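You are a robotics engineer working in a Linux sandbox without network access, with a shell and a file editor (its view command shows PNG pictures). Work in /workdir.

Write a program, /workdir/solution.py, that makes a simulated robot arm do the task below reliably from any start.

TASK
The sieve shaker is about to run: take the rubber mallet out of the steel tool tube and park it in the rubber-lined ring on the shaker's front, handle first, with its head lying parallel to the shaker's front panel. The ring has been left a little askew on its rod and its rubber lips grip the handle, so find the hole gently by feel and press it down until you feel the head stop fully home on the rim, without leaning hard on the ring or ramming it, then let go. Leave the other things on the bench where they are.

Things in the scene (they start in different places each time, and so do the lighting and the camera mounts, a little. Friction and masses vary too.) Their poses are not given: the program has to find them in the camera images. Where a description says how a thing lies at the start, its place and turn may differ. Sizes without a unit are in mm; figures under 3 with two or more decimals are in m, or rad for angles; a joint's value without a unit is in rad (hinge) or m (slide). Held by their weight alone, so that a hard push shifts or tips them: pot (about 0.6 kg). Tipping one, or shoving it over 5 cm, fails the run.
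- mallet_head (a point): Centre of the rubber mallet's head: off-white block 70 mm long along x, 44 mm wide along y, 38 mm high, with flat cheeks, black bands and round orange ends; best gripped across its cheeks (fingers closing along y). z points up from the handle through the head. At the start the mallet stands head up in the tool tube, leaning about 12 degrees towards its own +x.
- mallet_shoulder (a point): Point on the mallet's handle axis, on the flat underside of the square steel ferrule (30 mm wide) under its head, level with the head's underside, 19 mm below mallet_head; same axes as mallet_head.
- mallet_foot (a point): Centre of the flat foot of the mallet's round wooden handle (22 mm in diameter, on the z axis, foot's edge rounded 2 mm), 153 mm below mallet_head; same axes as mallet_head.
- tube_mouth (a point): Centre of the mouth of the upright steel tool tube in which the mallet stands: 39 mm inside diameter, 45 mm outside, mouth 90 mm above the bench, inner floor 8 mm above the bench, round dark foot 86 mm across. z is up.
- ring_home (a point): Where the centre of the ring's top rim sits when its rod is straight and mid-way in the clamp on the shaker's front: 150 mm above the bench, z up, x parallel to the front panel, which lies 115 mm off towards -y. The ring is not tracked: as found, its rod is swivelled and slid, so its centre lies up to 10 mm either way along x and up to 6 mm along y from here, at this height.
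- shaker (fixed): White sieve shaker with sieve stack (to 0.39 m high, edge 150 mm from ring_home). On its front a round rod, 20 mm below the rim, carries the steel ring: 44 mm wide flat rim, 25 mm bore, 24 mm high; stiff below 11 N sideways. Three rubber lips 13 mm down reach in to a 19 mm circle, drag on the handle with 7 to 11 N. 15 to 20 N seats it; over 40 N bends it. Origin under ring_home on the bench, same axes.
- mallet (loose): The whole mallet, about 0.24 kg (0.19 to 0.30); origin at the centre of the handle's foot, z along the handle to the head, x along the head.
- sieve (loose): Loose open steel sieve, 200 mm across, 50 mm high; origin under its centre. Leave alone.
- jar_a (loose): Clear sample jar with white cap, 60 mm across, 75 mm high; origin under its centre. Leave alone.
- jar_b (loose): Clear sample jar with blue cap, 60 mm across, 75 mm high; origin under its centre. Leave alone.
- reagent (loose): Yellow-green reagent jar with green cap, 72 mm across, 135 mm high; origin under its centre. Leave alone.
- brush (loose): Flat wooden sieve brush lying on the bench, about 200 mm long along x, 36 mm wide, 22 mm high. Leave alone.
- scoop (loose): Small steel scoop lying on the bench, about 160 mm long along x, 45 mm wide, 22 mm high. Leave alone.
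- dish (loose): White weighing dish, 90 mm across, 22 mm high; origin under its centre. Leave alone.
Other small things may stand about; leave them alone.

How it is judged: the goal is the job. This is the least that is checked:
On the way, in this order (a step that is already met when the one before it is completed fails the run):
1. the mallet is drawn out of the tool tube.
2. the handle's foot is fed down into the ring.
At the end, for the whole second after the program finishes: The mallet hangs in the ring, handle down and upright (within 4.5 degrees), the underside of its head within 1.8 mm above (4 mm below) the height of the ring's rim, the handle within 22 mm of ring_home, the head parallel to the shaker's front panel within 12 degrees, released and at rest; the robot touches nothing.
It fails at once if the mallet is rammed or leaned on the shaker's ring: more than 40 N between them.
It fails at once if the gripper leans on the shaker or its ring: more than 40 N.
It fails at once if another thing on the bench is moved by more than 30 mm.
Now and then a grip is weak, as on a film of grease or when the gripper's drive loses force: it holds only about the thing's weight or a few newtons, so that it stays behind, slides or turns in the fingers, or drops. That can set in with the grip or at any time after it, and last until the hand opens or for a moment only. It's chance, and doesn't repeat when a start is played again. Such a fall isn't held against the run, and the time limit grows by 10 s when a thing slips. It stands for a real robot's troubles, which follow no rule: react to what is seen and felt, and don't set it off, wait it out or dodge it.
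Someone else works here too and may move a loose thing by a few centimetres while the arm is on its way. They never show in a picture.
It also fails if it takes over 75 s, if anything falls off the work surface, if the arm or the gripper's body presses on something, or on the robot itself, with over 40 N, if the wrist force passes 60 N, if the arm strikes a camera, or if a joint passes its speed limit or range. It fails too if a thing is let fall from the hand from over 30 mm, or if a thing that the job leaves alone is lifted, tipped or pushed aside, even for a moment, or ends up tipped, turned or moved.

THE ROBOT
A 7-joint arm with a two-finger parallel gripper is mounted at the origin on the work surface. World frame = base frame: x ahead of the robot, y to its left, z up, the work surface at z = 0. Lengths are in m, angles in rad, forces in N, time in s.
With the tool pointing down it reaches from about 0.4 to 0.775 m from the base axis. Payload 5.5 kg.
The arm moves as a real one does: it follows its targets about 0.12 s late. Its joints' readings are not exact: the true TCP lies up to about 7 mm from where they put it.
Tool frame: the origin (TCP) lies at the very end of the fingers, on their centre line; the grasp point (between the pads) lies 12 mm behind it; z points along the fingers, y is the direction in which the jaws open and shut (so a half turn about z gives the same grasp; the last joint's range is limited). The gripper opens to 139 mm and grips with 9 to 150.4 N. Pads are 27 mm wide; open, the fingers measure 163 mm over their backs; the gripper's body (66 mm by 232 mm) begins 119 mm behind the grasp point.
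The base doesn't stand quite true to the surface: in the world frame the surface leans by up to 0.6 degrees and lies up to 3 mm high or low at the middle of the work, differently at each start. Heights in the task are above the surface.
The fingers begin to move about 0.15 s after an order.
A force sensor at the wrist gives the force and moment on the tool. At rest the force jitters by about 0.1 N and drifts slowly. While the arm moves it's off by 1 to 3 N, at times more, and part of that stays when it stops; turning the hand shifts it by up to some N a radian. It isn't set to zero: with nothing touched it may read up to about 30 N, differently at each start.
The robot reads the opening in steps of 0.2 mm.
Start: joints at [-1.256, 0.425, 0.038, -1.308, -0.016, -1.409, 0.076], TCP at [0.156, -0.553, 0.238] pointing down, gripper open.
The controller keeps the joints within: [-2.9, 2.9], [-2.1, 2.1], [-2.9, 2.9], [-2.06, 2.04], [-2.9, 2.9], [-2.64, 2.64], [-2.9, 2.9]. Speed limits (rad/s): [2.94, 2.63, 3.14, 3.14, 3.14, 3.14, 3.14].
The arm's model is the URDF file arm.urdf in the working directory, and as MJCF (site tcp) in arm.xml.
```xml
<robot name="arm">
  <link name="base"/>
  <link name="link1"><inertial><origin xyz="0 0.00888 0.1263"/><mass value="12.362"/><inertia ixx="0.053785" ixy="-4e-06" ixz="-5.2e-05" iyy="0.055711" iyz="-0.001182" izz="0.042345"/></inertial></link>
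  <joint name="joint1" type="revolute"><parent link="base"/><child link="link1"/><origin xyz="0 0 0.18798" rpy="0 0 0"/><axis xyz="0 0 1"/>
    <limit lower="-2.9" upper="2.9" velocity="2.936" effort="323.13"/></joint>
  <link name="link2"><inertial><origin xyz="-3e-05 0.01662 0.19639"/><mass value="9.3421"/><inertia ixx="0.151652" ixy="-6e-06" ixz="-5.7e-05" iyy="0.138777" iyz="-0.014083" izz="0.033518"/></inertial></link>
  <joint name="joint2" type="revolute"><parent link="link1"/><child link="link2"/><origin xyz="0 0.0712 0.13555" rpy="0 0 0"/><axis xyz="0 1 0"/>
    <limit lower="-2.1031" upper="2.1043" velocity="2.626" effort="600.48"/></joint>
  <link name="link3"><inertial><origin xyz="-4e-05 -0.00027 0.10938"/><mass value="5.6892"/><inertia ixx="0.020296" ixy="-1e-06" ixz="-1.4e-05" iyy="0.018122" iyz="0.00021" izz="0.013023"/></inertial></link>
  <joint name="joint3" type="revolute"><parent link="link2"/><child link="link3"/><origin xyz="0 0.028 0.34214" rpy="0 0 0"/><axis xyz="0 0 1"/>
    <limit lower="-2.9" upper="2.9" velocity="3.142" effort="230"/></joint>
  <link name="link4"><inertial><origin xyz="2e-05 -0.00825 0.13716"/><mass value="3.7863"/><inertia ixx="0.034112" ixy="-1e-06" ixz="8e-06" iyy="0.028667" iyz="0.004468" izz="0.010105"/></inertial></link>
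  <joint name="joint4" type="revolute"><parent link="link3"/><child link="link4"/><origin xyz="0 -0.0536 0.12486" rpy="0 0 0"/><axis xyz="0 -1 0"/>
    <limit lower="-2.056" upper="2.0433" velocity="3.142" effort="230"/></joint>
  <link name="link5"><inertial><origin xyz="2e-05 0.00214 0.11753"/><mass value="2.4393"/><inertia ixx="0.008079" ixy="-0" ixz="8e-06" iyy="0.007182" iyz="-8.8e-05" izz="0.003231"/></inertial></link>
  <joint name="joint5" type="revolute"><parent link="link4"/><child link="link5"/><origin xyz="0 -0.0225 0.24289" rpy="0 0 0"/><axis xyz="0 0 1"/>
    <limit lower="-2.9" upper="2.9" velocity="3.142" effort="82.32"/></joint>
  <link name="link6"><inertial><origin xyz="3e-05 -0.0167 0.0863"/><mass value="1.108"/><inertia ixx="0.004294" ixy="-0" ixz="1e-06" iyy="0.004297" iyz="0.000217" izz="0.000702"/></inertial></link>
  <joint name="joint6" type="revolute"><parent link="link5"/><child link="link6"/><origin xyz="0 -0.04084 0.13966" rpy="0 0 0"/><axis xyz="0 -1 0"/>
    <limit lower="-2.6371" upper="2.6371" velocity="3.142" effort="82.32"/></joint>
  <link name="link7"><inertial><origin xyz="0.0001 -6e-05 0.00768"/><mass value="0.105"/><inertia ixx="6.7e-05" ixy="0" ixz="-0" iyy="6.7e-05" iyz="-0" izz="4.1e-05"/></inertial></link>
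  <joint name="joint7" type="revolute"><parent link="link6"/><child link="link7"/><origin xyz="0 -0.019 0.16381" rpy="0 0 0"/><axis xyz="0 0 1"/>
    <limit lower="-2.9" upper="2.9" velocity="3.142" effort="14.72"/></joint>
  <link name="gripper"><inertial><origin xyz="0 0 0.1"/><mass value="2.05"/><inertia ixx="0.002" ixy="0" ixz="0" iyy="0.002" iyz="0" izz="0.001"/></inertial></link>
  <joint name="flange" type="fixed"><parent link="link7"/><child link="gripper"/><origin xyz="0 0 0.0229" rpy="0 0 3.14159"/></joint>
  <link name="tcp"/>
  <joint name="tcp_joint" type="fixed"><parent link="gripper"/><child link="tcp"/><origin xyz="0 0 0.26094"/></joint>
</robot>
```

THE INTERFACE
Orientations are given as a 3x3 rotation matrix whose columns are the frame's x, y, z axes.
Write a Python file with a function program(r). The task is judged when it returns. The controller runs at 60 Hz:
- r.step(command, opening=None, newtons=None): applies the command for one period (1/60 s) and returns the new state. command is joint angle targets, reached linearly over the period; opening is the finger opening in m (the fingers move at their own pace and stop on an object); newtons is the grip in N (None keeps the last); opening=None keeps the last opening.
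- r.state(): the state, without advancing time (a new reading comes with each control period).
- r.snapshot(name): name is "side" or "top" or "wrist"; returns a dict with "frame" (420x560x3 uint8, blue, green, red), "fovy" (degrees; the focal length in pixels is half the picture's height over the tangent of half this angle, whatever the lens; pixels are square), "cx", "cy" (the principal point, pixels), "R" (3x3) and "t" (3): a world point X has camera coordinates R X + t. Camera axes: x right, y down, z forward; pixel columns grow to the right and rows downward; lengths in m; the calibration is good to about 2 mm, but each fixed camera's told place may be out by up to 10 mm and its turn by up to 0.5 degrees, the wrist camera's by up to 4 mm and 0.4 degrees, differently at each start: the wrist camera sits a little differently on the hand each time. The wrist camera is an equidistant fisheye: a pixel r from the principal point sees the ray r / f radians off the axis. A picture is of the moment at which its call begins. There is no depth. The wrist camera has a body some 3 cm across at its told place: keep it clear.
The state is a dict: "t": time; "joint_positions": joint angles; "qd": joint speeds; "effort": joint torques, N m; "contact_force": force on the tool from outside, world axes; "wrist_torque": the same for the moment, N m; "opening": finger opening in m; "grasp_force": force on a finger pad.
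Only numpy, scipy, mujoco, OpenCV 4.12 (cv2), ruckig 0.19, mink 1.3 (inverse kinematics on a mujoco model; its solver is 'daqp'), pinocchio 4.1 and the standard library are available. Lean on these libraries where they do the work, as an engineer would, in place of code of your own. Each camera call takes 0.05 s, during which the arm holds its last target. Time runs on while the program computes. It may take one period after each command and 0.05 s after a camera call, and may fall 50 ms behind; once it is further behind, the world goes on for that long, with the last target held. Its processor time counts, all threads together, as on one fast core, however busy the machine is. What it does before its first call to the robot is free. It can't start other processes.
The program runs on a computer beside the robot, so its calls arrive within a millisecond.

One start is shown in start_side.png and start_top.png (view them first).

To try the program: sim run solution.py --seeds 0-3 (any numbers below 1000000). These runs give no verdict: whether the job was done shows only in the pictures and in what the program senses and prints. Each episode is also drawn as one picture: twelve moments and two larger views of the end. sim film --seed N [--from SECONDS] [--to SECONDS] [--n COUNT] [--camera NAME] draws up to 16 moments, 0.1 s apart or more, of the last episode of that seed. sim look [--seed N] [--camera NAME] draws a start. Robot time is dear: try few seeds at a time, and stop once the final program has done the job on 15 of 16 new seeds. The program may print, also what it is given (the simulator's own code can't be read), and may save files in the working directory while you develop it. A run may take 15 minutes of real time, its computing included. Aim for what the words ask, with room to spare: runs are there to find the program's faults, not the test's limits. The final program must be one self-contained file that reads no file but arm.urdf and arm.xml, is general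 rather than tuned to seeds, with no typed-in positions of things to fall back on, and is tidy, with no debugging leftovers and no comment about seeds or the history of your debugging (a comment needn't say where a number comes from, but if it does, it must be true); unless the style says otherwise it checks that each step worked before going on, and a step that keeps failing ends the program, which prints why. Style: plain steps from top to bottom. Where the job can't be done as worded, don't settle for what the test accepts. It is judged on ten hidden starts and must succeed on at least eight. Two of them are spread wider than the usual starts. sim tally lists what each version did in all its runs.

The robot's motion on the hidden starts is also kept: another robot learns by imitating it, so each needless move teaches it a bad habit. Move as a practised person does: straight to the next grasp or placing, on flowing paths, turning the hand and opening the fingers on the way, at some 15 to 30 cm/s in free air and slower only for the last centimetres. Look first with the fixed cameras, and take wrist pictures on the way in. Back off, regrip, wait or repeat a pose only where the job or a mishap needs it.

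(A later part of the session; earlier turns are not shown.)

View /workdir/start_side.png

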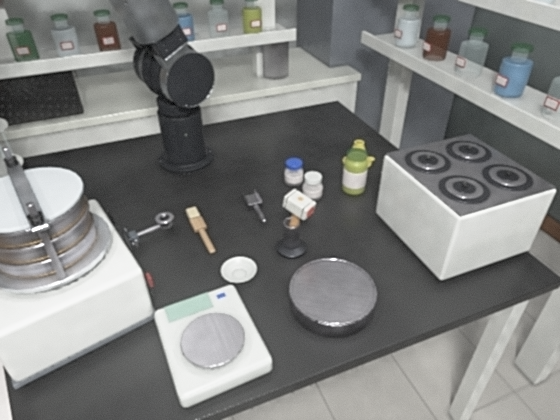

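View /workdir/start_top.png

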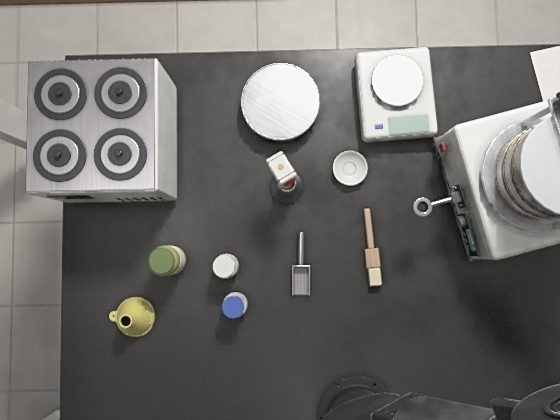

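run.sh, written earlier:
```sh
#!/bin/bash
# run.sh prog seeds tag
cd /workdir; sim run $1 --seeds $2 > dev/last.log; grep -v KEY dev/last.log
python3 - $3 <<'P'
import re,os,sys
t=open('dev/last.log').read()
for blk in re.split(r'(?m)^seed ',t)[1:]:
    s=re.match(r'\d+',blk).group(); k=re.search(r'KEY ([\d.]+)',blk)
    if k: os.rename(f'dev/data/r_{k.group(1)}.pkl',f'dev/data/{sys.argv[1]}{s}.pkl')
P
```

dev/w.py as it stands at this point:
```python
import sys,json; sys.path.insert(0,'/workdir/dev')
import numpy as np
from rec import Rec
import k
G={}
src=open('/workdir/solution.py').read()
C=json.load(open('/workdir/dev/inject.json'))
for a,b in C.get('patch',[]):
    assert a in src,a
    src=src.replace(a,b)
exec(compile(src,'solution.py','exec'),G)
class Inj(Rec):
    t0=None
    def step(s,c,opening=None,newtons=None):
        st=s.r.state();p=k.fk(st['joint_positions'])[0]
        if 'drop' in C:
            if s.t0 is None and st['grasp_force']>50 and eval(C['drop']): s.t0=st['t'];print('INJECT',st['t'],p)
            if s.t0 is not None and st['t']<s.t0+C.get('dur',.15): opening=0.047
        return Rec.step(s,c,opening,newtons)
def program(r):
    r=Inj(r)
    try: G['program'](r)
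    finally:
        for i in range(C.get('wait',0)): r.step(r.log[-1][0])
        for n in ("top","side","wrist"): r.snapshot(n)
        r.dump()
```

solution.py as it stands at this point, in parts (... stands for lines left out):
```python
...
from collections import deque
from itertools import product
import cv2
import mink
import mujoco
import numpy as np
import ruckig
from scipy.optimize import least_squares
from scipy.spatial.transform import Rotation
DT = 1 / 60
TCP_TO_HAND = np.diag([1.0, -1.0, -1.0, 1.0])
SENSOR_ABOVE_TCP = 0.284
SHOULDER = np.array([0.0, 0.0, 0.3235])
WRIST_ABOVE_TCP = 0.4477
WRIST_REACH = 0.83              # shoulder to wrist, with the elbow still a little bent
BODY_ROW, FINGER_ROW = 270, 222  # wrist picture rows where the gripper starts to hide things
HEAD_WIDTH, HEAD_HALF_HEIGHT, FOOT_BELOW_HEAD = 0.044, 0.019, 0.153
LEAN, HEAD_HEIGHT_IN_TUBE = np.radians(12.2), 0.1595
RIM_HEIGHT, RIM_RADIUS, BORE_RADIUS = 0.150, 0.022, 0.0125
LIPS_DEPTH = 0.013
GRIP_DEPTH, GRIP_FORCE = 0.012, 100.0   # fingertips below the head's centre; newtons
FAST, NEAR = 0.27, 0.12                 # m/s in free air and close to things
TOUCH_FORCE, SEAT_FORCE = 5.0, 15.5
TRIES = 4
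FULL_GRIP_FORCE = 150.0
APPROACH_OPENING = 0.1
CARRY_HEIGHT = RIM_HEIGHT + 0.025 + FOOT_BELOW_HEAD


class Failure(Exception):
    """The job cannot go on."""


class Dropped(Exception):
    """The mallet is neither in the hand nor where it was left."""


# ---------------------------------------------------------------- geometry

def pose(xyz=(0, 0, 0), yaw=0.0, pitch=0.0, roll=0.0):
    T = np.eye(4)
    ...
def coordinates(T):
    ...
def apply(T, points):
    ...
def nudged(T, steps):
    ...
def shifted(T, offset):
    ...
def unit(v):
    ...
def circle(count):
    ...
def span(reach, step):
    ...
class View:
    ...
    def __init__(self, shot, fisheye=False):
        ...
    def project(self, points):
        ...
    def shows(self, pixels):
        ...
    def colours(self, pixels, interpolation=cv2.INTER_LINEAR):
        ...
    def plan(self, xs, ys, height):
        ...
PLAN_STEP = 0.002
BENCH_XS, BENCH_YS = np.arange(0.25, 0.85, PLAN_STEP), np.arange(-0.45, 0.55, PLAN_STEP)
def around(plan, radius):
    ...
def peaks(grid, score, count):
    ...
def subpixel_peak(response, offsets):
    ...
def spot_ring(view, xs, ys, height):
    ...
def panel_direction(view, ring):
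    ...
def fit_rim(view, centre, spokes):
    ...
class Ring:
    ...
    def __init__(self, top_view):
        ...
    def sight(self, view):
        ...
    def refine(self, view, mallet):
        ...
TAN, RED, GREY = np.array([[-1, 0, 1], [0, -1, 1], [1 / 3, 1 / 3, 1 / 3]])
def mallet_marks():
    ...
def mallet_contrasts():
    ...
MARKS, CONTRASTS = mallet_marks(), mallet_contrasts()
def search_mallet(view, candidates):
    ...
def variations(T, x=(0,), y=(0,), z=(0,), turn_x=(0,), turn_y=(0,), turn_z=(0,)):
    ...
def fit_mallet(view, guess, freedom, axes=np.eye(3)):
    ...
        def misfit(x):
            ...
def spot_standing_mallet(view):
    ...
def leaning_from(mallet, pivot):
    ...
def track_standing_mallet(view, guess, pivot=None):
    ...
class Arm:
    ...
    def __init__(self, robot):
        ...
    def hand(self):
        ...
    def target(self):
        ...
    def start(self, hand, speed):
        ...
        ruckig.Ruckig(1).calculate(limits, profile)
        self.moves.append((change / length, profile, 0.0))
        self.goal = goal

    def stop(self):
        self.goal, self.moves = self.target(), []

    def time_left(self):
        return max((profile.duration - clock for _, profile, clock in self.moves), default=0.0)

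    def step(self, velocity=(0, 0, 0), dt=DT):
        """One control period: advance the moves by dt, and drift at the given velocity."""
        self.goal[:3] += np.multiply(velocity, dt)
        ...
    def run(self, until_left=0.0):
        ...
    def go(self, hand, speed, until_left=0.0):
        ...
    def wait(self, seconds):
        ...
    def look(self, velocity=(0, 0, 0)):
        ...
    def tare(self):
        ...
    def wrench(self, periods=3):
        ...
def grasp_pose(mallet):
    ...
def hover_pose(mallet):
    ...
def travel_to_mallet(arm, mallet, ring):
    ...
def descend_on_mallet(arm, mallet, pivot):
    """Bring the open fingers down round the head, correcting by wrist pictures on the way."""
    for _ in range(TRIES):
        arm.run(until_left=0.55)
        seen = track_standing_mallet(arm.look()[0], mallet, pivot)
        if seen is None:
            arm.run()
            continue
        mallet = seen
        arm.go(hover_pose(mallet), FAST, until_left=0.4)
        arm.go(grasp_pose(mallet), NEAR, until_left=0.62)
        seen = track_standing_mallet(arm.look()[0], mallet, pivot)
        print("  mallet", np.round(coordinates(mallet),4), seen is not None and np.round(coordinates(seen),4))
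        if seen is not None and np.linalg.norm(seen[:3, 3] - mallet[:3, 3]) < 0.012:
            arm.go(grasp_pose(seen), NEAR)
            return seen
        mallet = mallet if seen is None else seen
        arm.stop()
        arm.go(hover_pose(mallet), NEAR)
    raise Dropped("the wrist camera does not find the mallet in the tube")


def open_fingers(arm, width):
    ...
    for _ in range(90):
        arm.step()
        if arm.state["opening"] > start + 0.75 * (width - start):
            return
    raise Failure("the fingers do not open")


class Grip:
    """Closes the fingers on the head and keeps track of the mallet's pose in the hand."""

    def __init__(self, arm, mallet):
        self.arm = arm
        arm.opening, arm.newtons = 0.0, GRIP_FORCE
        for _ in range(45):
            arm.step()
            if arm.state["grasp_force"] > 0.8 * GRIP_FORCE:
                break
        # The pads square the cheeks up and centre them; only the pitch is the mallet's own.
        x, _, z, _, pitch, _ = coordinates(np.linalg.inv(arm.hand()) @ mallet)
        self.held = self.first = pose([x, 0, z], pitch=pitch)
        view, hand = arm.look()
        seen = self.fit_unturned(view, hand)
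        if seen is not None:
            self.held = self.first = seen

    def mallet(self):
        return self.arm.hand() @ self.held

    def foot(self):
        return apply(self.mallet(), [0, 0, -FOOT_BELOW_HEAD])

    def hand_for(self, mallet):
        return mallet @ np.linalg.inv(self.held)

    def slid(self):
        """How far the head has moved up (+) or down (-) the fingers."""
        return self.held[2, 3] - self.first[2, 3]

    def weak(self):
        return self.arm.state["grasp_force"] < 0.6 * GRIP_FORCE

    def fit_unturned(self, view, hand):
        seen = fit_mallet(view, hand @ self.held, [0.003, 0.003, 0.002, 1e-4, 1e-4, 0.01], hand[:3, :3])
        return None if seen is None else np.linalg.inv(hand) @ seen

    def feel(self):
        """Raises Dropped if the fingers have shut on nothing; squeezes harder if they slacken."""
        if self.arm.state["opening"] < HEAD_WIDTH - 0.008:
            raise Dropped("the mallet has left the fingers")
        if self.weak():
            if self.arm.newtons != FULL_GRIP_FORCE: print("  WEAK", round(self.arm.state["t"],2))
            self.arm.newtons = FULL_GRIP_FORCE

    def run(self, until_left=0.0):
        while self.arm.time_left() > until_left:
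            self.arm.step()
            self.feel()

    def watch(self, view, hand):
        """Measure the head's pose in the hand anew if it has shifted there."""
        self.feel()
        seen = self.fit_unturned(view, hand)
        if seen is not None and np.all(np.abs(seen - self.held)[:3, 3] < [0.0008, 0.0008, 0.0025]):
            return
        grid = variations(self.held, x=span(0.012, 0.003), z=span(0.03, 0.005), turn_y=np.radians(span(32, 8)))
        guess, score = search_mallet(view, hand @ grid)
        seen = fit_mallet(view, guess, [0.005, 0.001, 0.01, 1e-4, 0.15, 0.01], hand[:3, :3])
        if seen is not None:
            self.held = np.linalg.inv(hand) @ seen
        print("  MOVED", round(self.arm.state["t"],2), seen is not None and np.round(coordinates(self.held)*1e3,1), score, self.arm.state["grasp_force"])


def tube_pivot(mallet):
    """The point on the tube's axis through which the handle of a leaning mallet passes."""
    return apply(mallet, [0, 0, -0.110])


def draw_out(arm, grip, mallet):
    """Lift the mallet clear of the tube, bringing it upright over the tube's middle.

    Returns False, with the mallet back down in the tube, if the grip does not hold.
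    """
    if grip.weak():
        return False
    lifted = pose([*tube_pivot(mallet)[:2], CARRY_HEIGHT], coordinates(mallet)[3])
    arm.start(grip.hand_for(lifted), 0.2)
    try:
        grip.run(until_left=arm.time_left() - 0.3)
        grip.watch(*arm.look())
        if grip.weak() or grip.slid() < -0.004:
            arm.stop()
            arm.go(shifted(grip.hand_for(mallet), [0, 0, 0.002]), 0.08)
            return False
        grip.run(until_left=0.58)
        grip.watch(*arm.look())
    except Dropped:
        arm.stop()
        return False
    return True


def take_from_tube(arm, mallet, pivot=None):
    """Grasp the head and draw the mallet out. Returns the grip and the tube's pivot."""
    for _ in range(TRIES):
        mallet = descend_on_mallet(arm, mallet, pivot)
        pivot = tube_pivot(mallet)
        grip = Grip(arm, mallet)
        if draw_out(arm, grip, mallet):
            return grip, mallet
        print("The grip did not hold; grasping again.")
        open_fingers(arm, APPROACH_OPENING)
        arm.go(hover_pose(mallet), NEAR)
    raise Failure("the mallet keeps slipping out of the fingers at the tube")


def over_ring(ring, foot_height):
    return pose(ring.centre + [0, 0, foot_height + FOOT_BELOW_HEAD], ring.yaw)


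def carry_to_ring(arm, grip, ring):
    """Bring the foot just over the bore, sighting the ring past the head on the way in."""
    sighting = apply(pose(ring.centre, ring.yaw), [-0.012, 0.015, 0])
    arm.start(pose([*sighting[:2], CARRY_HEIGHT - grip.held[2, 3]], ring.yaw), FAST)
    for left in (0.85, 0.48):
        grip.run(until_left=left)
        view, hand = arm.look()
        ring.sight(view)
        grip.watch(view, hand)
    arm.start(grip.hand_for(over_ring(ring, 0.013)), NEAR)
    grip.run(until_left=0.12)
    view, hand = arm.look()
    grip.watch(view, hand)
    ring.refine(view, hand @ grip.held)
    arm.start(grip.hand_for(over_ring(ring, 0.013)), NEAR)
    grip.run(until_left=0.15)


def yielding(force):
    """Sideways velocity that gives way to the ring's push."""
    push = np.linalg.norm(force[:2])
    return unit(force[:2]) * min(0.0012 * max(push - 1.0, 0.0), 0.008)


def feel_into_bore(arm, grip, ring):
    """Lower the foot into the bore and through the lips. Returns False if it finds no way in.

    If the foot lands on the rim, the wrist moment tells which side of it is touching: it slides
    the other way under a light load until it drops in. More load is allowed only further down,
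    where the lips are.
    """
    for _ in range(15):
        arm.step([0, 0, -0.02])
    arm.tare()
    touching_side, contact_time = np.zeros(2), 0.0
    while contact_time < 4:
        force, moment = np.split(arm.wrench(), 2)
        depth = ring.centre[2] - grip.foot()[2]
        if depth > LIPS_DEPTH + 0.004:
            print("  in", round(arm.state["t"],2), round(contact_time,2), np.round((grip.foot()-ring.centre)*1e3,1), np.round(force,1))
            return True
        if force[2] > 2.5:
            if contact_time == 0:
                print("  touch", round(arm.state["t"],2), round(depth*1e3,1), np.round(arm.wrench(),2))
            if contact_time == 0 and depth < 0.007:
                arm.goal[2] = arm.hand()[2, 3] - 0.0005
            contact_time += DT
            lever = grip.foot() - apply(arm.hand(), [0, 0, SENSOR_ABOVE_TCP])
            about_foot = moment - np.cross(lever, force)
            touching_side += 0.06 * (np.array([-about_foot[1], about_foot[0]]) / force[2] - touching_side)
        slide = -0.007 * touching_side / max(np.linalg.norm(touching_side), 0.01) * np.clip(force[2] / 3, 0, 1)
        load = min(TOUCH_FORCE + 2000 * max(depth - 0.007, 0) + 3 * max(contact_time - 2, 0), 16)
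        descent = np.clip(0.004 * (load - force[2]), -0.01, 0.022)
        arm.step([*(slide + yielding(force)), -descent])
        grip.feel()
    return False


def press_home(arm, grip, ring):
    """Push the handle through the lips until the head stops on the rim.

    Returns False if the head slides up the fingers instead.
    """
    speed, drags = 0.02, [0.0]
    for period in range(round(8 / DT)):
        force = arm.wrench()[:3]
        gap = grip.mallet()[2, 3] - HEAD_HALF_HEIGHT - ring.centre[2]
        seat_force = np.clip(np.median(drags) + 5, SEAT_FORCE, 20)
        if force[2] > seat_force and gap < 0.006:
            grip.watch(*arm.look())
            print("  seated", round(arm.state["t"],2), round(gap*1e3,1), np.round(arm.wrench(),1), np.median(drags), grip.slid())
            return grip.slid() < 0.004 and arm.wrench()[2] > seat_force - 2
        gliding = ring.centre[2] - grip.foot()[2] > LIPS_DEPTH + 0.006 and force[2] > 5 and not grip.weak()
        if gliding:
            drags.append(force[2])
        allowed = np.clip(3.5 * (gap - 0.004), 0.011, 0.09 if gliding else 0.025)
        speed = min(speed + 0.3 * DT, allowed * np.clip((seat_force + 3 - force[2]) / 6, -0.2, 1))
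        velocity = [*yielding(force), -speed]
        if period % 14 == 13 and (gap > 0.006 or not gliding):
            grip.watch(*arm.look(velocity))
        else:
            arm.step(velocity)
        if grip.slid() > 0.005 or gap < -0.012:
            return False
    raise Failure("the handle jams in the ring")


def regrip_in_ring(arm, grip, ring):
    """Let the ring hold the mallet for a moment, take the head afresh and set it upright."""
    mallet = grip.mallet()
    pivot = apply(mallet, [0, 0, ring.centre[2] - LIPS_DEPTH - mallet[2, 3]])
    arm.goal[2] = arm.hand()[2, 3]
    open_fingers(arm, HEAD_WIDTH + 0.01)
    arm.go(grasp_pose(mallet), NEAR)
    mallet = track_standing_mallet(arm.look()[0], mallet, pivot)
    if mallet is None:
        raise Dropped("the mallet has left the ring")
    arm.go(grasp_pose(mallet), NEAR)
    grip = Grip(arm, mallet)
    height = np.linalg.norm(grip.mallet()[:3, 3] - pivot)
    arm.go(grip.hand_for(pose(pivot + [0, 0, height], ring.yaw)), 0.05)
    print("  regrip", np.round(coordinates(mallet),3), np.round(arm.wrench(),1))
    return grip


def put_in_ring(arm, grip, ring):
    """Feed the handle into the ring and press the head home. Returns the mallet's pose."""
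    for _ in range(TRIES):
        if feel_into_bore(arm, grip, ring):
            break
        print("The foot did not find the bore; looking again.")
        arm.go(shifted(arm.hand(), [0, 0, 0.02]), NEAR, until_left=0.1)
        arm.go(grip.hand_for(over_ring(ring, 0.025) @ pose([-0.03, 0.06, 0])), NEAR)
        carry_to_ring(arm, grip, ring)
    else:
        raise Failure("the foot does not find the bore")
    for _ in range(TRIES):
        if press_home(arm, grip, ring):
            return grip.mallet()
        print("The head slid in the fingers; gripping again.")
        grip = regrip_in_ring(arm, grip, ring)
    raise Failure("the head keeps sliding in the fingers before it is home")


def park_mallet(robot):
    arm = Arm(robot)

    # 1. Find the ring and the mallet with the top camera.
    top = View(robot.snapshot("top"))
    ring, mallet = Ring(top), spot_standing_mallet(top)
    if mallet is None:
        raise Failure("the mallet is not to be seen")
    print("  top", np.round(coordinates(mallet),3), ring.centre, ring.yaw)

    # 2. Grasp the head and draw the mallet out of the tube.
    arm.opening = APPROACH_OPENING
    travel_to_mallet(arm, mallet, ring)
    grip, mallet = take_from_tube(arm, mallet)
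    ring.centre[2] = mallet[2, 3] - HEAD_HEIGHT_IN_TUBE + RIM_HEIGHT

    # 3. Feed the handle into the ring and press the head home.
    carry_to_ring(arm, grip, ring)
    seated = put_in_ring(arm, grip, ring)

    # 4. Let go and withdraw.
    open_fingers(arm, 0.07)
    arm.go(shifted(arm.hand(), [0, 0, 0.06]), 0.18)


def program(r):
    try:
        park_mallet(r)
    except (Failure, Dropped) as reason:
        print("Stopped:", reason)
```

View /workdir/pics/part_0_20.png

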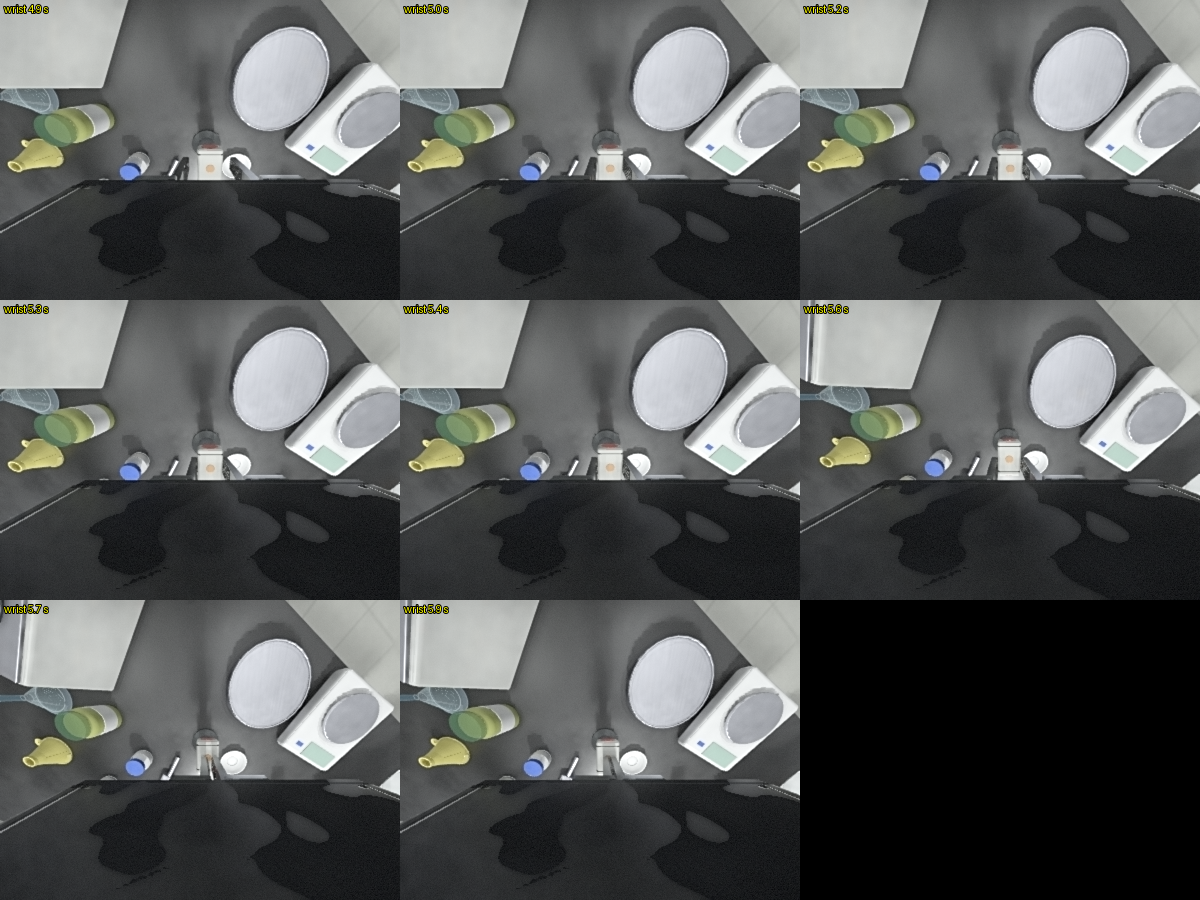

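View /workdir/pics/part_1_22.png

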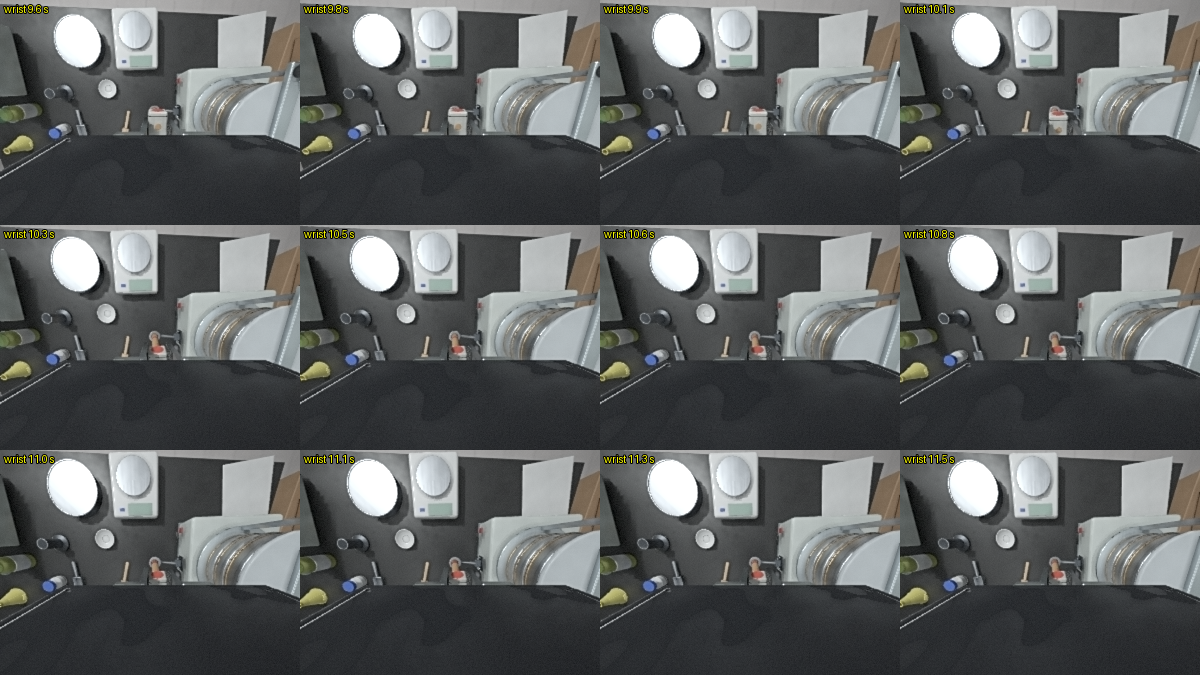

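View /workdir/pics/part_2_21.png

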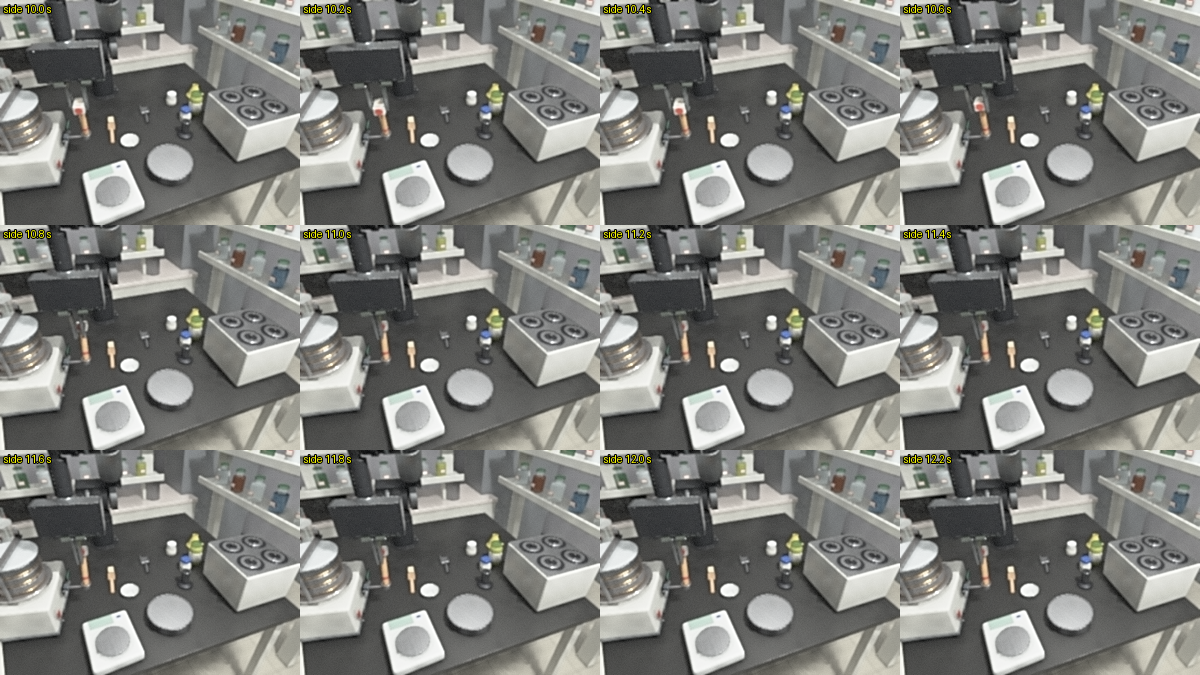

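```bash
cd /workdir; python3 - <<'E'
s=open('solution.py').read()
a=s.index("class Grip:")
s=s[:a]+'''class Grip:
    """Closes the fingers on the head and keeps track of the mallet's pose in the hand."""

    def __init__(self, arm, mallet):
        self.arm, self.unseen = arm, 0
        arm.opening, arm.newtons = 0.0, GRIP_FORCE
        arm.wait(FINGER_DELAY + 0.05)
        for _ in range(30):
            if arm.state["grasp_force"] > 0.8 * GRIP_FORCE:
                break
            arm.step()
        # The pads square the cheeks up and centre them; only the pitch is the mallet's own.
        x, _, z, _, pitch, _ = coordinates(np.linalg.inv(arm.hand()) @ mallet)
        self.held = pose([x, 0, z], pitch=pitch)
        self.watch(*arm.look(), settling=True)
        self.first_height = self.held[2, 3]

    def mallet(self):
        return self.arm.hand() @ self.held

    def foot(self):
        return apply(self.mallet(), [0, 0, -FOOT_BELOW_HEAD])

    def hand_for(self, mallet):
        return mallet @ np.linalg.inv(self.held)

    def slid(self):
        """How far the head has moved up (+) or down (-) the fingers since they closed."""
        return self.held[2, 3] - self.first_height

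    def weak(self):
        return self.arm.state["grasp_force"] < 0.6 * GRIP_FORCE

    def feel(self):
        """Raise Dropped if the fingers have shut past the head; squeeze harder if they slacken."""
        if self.arm.state["opening"] < HEAD_WIDTH - 0.006:
            raise Dropped("the mallet has slipped out of the fingers")
        if self.weak():
            if self.arm.newtons != FULL_GRIP_FORCE: print("  WEAK", round(self.arm.state["t"],2))
            self.arm.newtons = FULL_GRIP_FORCE

    def run(self, until_left=0.0):
        while self.arm.time_left() > until_left:
            self.arm.step()
            self.feel()

    def watch(self, view, hand, settling=False):
        """Check the head's pose in the hand, and measure it anew if it has shifted."""
        self.feel()
        axes, to_hand = hand[:3, :3], np.linalg.inv(hand)
        seen = fit_mallet(view, hand @ self.held, [0.003, 0.003, 0.002, 1e-4, 1e-4, 0.01], axes)
        allowed = [0.0015, 0.006, 0.005] if settling else [0.0008, 0.0008, 0.0025]
        if seen is None or np.any(np.abs(to_hand @ seen - self.held)[:3, 3] > allowed):
            grid = variations(self.held, x=span(0.032, 0.004), z=span(0.03, 0.006),
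                              turn_y=np.radians(span(24, 8)))
            guess, _ = search_mallet(view, hand @ grid)
            for _ in range(2):
                seen = guess = fit_mallet(view, guess, [0.005, 0.002, 0.01, 1e-4, 0.15, 0.01], axes)
                if seen is None:
                    break
            print("  MOVED", round(self.arm.state["t"],2), seen is not None and np.round(coordinates(to_hand@seen)*1e3,1), self.arm.state["grasp_force"])
        elif not settling:
            seen = hand @ self.held
        self.unseen = self.unseen + 1 if seen is None else 0
        if self.unseen > 3:
            raise Failure("the head is not to be seen between the fingers")
        if seen is not None:
            self.held = to_hand @ seen


def tube_pivot(mallet):
    """The point on the tube's axis through which the handle of a leaning mallet passes."""
    return apply(mallet, [0, 0, -0.110])


def draw_out(arm, grip, mallet):
    """Lift the mallet out, bringing it upright over the tube. Returns whether the grip holds."""
    grasp = grip.hand_for(mallet)
    lifted = grip.hand_for(pose([*tube_pivot(mallet)[:2], CARRY_HEIGHT], coordinates(mallet)[3]))
    for goal, speed, until_left in ((shifted(grasp, [0, 0, 0.022]), 0.07, 0.27), (lifted, 0.2, 0.58)):
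        arm.start(goal, speed)
        while arm.time_left() > until_left and not grip.weak():
            arm.step()
            grip.feel()
        if grip.weak():
            return False
        grip.watch(*arm.look())
        if grip.slid() < -0.0035:
            return False
    return True


def put_back(arm, grip, mallet):
    """Lower the slipping mallet, if it has come up at all, to where it stood in the tube."""
    arm.stop()
    arm.wait(0.15)
    for clearance, speed in ((0.02, NEAR), (0.004, 0.03)):
        grip.watch(*arm.look())
        if grip.mallet()[2, 3] > mallet[2, 3] + clearance + 0.002:
            arm.tare()
            arm.start(grip.hand_for(shifted(mallet, [0, 0, clearance])), speed)
            while arm.time_left() > 0:
                arm.step()
                grip.feel()
                if arm.wrench()[2] > 6:
                    return arm.hold()


def over_ring(ring, foot_height):
    return pose(ring.centre + [0, 0, foot_height + FOOT_BELOW_HEAD], ring.yaw)


def carry_to_ring(arm, grip, ring):
    """Bring the foot down to just over the bore, sighting the ring past the head on the way."""
    sighting = apply(pose(ring.centre, ring.yaw), [-0.012, 0.015, 0])
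    arm.start(pose([*sighting[:2], CARRY_HEIGHT - grip.held[2, 3]], ring.yaw), FAST)
    for left in (0.85, 0.48):
        grip.run(until_left=left)
        view, hand = arm.look()
        grip.watch(view, hand)
        ring.sight(view)
    arm.start(grip.hand_for(over_ring(ring, 0.016)), NEAR)
    grip.run(until_left=0.1)
    view, hand = arm.look()
    grip.watch(view, hand)
    ring.refine(view, hand @ grip.held)
    arm.start(grip.hand_for(over_ring(ring, 0.016)), NEAR)
    for _ in range(20):
        arm.step([0, 0, -0.025])
    arm.tare()


def fetch_mallet(arm, mallet, ring):
    """Take the mallet out of the tube and carry it over the ring. Returns the grip."""
    pivot = None
    for _ in range(TRIES):
        mallet = descend_on_mallet(arm, mallet, pivot)
        pivot = tube_pivot(mallet)
        # The head's height over the bench is known, so it tells where the bench lies.
        ring.centre[2] = mallet[2, 3] - HEAD_HEIGHT_IN_TUBE + RIM_HEIGHT
        try:
            grip = Grip(arm, mallet)
            if draw_out(arm, grip, mallet):
                carry_to_ring(arm, grip, ring)
                return grip
            put_back(arm, grip, mallet)
        except Dropped:
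            arm.hold()
        print("The grip did not hold; going back to the tube.")
        open_fingers(arm, APPROACH_OPENING)
        arm.go(hover_pose(mallet), FAST)
    raise Failure("the mallet keeps slipping out of the fingers")


def yielding(force, threshold):
    """Sideways velocity that gives way to a push from the ring beyond the threshold."""
    push = np.linalg.norm(force[:2])
    return unit(force[:2]) * np.clip(0.0012 * (push - threshold), 0, 0.008)


def feel_into_bore(arm, grip, ring):
    """Lower the foot into the bore and through the lips. Returns whether the grip holds.

    If the foot lands on the rim, the wrist moment tells which side of it is touching: it slides
    the other way under a light load until it drops in. More load is allowed only further down,
    where the lips are.
    """
    touching_side, contact_time = np.zeros(2), 0.0
    for period in range(round(10 / DT)):
        force, moment = np.split(arm.wrench(), 2)
        depth = ring.centre[2] - grip.foot()[2]
        if depth > LIPS_DEPTH + 0.004:
            print("  in", round(arm.state["t"],2), round(contact_time,2), np.round((grip.foot()-ring.centre)*1e3,1), np.round(force,1))
            return True
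        if force[2] > 2.5:
            if contact_time == 0:
                print("  touch", round(arm.state["t"],2), round(depth*1e3,1), np.round(arm.wrench(),2))
            if contact_time == 0 and depth < 0.006:
                arm.hold()
            contact_time += DT
            lever = grip.foot() - apply(arm.hand(), [0, 0, SENSOR_ABOVE_TCP])
            about_foot = moment - np.cross(lever, force)
            touching_side += 0.06 * (np.array([-about_foot[1], about_foot[0]]) / force[2] - touching_side)
        touch = np.clip(force[2] / 2.5, 0, 1)
        slide = -0.007 * touch * touching_side / max(np.linalg.norm(touching_side), 0.01)
        load = min(TOUCH_FORCE + 2000 * max(depth - 0.007, 0) + 3 * max(contact_time - 3, 0), 16)
        descent = np.clip(0.002 * (load - force[2]) + 0.012 * (1 - touch), -0.01, 0.022)
        velocity = [*(slide + yielding(force, 1.5 + 0.3 * force[2])), -descent]
        if period % 15 == 14 and (contact_time > 0 or depth > 0.007):
            grip.watch(*arm.look(velocity))
        else:
            arm.step(velocity)
        if grip.slid() > SLIDE_LIMIT:
            return False
    raise Failure("the foot does not find its way into the ring")


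def press_home(arm, grip, ring):
    """Push the handle down until the head stops on the rim. Returns whether the grip holds."""
    speed, drags = 0.02, [0.0]
    for period in range(round(10 / DT)):
        force = arm.wrench()[:3]
        gap = grip.mallet()[2, 3] - HEAD_HALF_HEIGHT - ring.centre[2]
        seat_force = np.clip(np.median(drags) + 5, SEAT_FORCE, 19)
        tips_too_low = grip.held[2, 3] > HEAD_HALF_HEIGHT - 0.003
        if grip.slid() > SLIDE_LIMIT or gap < -0.012 or (tips_too_low and gap < 0.025):
            return False
        if force[2] > seat_force and gap < 0.006:
            grip.watch(*arm.look())
            print("  seated", round(arm.state["t"],2), round(gap*1e3,1), np.round(arm.wrench(),1), np.median(drags), grip.slid())
            return grip.held[2, 3] < HEAD_HALF_HEIGHT - 0.002 and arm.wrench()[2] > seat_force - 2
        if force[2] > seat_force + 3 and speed > 0.02:
            arm.hold()
        gliding = force[2] > 5 and not grip.weak()
        if gliding:
            drags.append(force[2])
        allowed = np.clip(3.5 * (gap - 0.004), 0.011, 0.08 if gliding else 0.025)
        speed = min(speed + 0.3 * DT, allowed * np.clip((seat_force + 3 - force[2]) / 6, -0.2, 1))
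        velocity = [*yielding(force, 1.0), -speed]
        if period % 12 == 0 and (gap > 0.006 or not gliding):
            grip.watch(*arm.look(velocity))
        else:
            arm.step(velocity)
    raise Failure("the handle jams in the ring")


def regrip_in_ring(arm, grip, ring):
    """Take the head afresh while the ring carries the mallet, and set it upright again."""
    arm.hold()
    mallet, arm.opening = grip.mallet(), HEAD_WIDTH + 0.014
    if ring.centre[2] - grip.foot()[2] > 0.04:
        arm.wait(0.1)
        arm.go(grasp_pose(mallet), NEAR, until_left=0.1)
    else:
        arm.wait(0.1)  # barely in the ring it topples if left alone any longer
    grip = Grip(arm, mallet)
    mallet = grip.mallet()
    above_lips = min(mallet[2, 3] - ring.centre[2] + LIPS_DEPTH, FOOT_BELOW_HEAD)
    upright = pose(apply(mallet, [0, 0, -above_lips]) + [0, 0, above_lips], ring.yaw)
    arm.go(grip.hand_for(upright), 0.05)
    print("  regrip", np.round(coordinates(mallet),3), np.round(arm.wrench(),1))
    return grip


def put_in_ring(arm, grip, ring):
    """Feed the handle into the ring and press the head home. Returns the mallet's pose."""
    for _ in range(TRIES + 1):
        if feel_into_bore(arm, grip, ring) and press_home(arm, grip, ring):
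            return grip.mallet()
        print("The head has slid in the fingers; gripping again.")
        grip = regrip_in_ring(arm, grip, ring)
    raise Failure("the head keeps sliding in the fingers before it is home")


def let_go(arm, seated):
    """Open the fingers, rise clear, and check that the mallet has stayed home."""
    open_fingers(arm, 0.07)
    arm.go(shifted(arm.hand(), [0, 0, 0.05]), 0.18)
    parked = fit_mallet(arm.look()[0], seated, [0.003, 0.003, 0.005, 0.03, 0.03, 0.1])
    if parked is None:
        raise Failure("the mallet is not to be seen in the ring after letting go")
    rise, tilt = parked[2, 3] - seated[2, 3], np.degrees(np.arccos(parked[2, 2]))
    print("  parked", round(rise*1e3,1), round(tilt,1), np.round((parked-seated)[:3,3]*1e3,1))
    if rise > 0.008 or tilt > 4.5:
        raise Failure("the mallet has not stayed home in the ring")


def park_mallet(robot):
    arm = Arm(robot)

    # 1. Find the ring and the mallet with the top camera.
    top = View(robot.snapshot("top"))
    ring, mallet = Ring(top), spot_standing_mallet(top)
    if mallet is None:
        raise Failure("the mallet is not to be seen")

    # 2. Draw the mallet out of the tube and carry it over the ring.
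    arm.opening = APPROACH_OPENING
    travel_to_mallet(arm, mallet, ring)
    grip = fetch_mallet(arm, mallet, ring)

    # 3. Feed the handle into the ring and press the head home.
    seated = put_in_ring(arm, grip, ring)

    # 4. Let go and withdraw.
    let_go(arm, seated)


def program(r):
    try:
        park_mallet(r)
        print("The mallet is parked in the ring.")
    except Failure as reason:
        print("Stopped:", reason)
'''
s=s.replace('''class Dropped(Exception):
    """The mallet is neither in the hand nor where it was left."""''','''class Dropped(Failure):
    """The fingers have lost the mallet."""''')
s=s.replace('raise Dropped("the wrist camera does not find the mallet in the tube")','raise Failure("the mallet is not to be seen in the tube")')
s=s.replace("TRIES = 4\n","TRIES = 4\nFINGER_DELAY = 0.15\nSLIDE_LIMIT = 0.004\n")
s=s.replace('''    def time_left(self):''','''    def hold(self):
        """Stop, and also take back the height by which the target had run ahead of the hand."""
        self.stop()
        self.goal[2] = self.hand()[2, 3]

    def time_left(self):''')
open('solution.py','w').write(s)
s=open('dev/w.py').read()
s=s[:s.index("    finally")]+'''    finally:
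        r.dump()
'''
s=s.replace("opening=0.047","opening=C.get('open',0.047)")
open('dev/w.py','w').write(s)
E
F='grep -v -e drawn -e track -e mallet.\[ -e top.\[ -e rim.\['
echo '{"drop":"True","dur":0.8}' > dev/inject.json; dev/run.sh dev/w.py 23 h | $F
echo '{"drop":"p[2]>0.185","dur":0.15}' > dev/inject.json; dev/run.sh dev/w.py 20 h | $F
cat > dev/inject.json <<'E'
{"patch":[["        if grip.slid() > SLIDE_LIMIT:\n","        if grip.slid() > SLIDE_LIMIT or (depth>0.0125 and not ONCE and not ONCE.append(1)):\n"],["TRIES = 4\n","TRIES = 4\nONCE=[]\nTWICE=[]\n"],["        tips_too_low = grip","        if gap<0.07 and not TWICE: TWICE.append(1); arm.opening=.046; arm.wait(.15); [arm.step([0,0,-.03]) for _ in range(16)]; arm.opening=0; arm.wait(.3); grip.watch(*arm.look())\n        tips_too_low = grip"]]}
E
dev/run.sh dev/w.py 21-22 g | $F
```

```text
seed 23: ran (18.08 s, 0.12 s of it while the program computed)
  peaks (forces smoothed over 0.04 s; joint_speed as a share of its limit): {'wrist_N': 19.15, 'joint_speed': 0.23}
  printed:
    INJECT 4.8667 [0.47603286 0.18100551 0.15540438]
      WEAK 5.03
    The grip did not hold; going back to the tube.
      touch 12.92 9.8 [-0.42  0.41  2.75  0.19  0.09 -0.  ]
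      in 13.38 0.33 [ -1.1  -0.1 -17.2] [0.4 0.7 9. ]
      seated 15.68 -0.6 [ 0.4  4.4 18.6  1.  -0.1 -0. ] 11.374506359034484 -5.551115123125783e-17
      parked 3.0 3.3 [0.8 1.9 3. ]
    The mallet is parked in the ring.
1 run
seed 20: ran (19.65 s, 0.08 s of it while the program computed)
  peaks (forces smoothed over 0.04 s; joint_speed as a share of its limit): {'wrist_N': 21.69, 'joint_speed': 0.22}
  printed:
    INJECT 5.8667 [0.58141043 0.16709112 0.18551065]
      WEAK 6.03
    The grip did not hold; going back to the tube.
      touch 12.58 -2.4 [-0.4   1.25  3.47  0.47  0.04  0.  ]
      in 15.1 1.27 [ -4.    5.7 -17.1] [ 4.9 -6.5  2.5]
      seated 17.25 0.4 [-0.2  3.9 19.5  0.5  0.2 -0.1] 8.431276192779514 -1.1102230246251565e-16
      parked 2.8 1.6 [ 0.8 -0.6  2.8]
    The mallet is parked in the ring.
1 run
seed 21: ran (20.08 s, 0.1 s of it while the program computed)
  peaks (forces smoothed over 0.04 s; joint_speed as a share of its limit): {'wrist_N': 19.2, 'joint_speed': 0.28}
  printed:
      touch 10.48 9.9 [-0.46  0.06  2.54  0.07  0.05  0.  ]
    The head has slid in the fingers; gripping again.
      regrip [ 0.58  -0.169  0.293 -0.211 -0.001  0.   ] [-0.2  0.7  1.9  0.3 -0.1 -0. ]
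      touch 11.37 10.8 [ 0.1   0.83  2.57  0.32 -0.07 -0.01]
      WEAK 11.55
      in 11.63 0.2 [ -0.3  -0.5 -17.4] [-0.2  1.1  3.9]
      MOVED 11.72 [ 2.2 -1.  20.7  5.3  4.8  0.4] 11.073503941297531
    The head has slid in the fingers; gripping again.
      MOVED 12.15 [ 9.8 -0.7 23.2 18.8 39.6  0.2] 99.89642302367884
      regrip [ 0.587 -0.17   0.293 -0.191  0.04  -0.   ] [-0.5 -0.1 -0.1 -0.   0.2 -0. ]
      touch 12.77 10.6 [-0.75  0.66  2.58  0.19  0.46 -0.  ]
      in 13.0 0.17 [  2.9  -0.8 -17.1] [-1.2 -0.1  9. ]
      MOVED 14.6 [ 9.5 -0.5 34.8 13.7 32.4 -0.2] 99.89551849197596
    The head has slid in the fingers; gripping again.
      regrip [ 0.581 -0.168  0.232 -0.214 -0.006  0.   ] [-0.2 -0.5 -1.8 -0.2  0.1 -0. ]
      in 15.78 0.0 [  2.1  -0.1 -70.3] [-0.2 -0.5 -1.8]
      seated 17.68 -2.3 [-0.4  5.7 18.   1.4  0.1 -0. ] 9.763537390823473 0.0
      parked 6.0 1.1 [-0.3  2.4  6. ]
    The mallet is parked in the ring.
seed 22: ran (18.38 s, 0.12 s of it while the program computed)
  peaks (forces smoothed over 0.04 s; joint_speed as a share of its limit): {'wrist_N': 18.54, 'joint_speed': 0.27}
  printed:
      touch 10.33 10.1 [-0.82 -0.37  2.65  0.1   0.2  -0.  ]
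    The head has slid in the fingers; gripping again.
      MOVED 10.92 [ -7.2  -1.3  11.2  28.7 -45.7   2. ] 99.11236989428289
      regrip [ 0.523 -0.213  0.286  0.076 -0.046  0.002] [-0.1 -0.1  6.3 -0.1  0.2  0. ]
      touch 11.42 16.4 [-0.11 -0.09  6.25 -0.05  0.21  0.  ]
      in 11.47 0.05 [ -0.3  -0.5 -17.1] [-0.  -0.5  6.7]
      WEAK 13.15
      MOVED 13.15 [ -8.5  -1.8  21.2  31.4 -59.9   1.6] 56.54194560635915
    The head has slid in the fingers; gripping again.
      MOVED 14.0 [ 2.3 -1.2 14.3  7.8 19.4  0.1] 99.64403416576913
      regrip [ 0.532 -0.214  0.229  0.063  0.003 -0.001] [-0.5 -0.4  9.  -0.1  0.   0. ]
      in 14.3 0.0 [  1.   -2.3 -73. ] [-0.5 -0.4  9. ]
      seated 15.98 -1.2 [-1.3  3.7 18.4  0.9  0.3  0. ] 11.139575295129621 0.0
      parked 4.4 2.1 [-0.   3.2  4.4]
    The mallet is parked in the ring.
2 run
```

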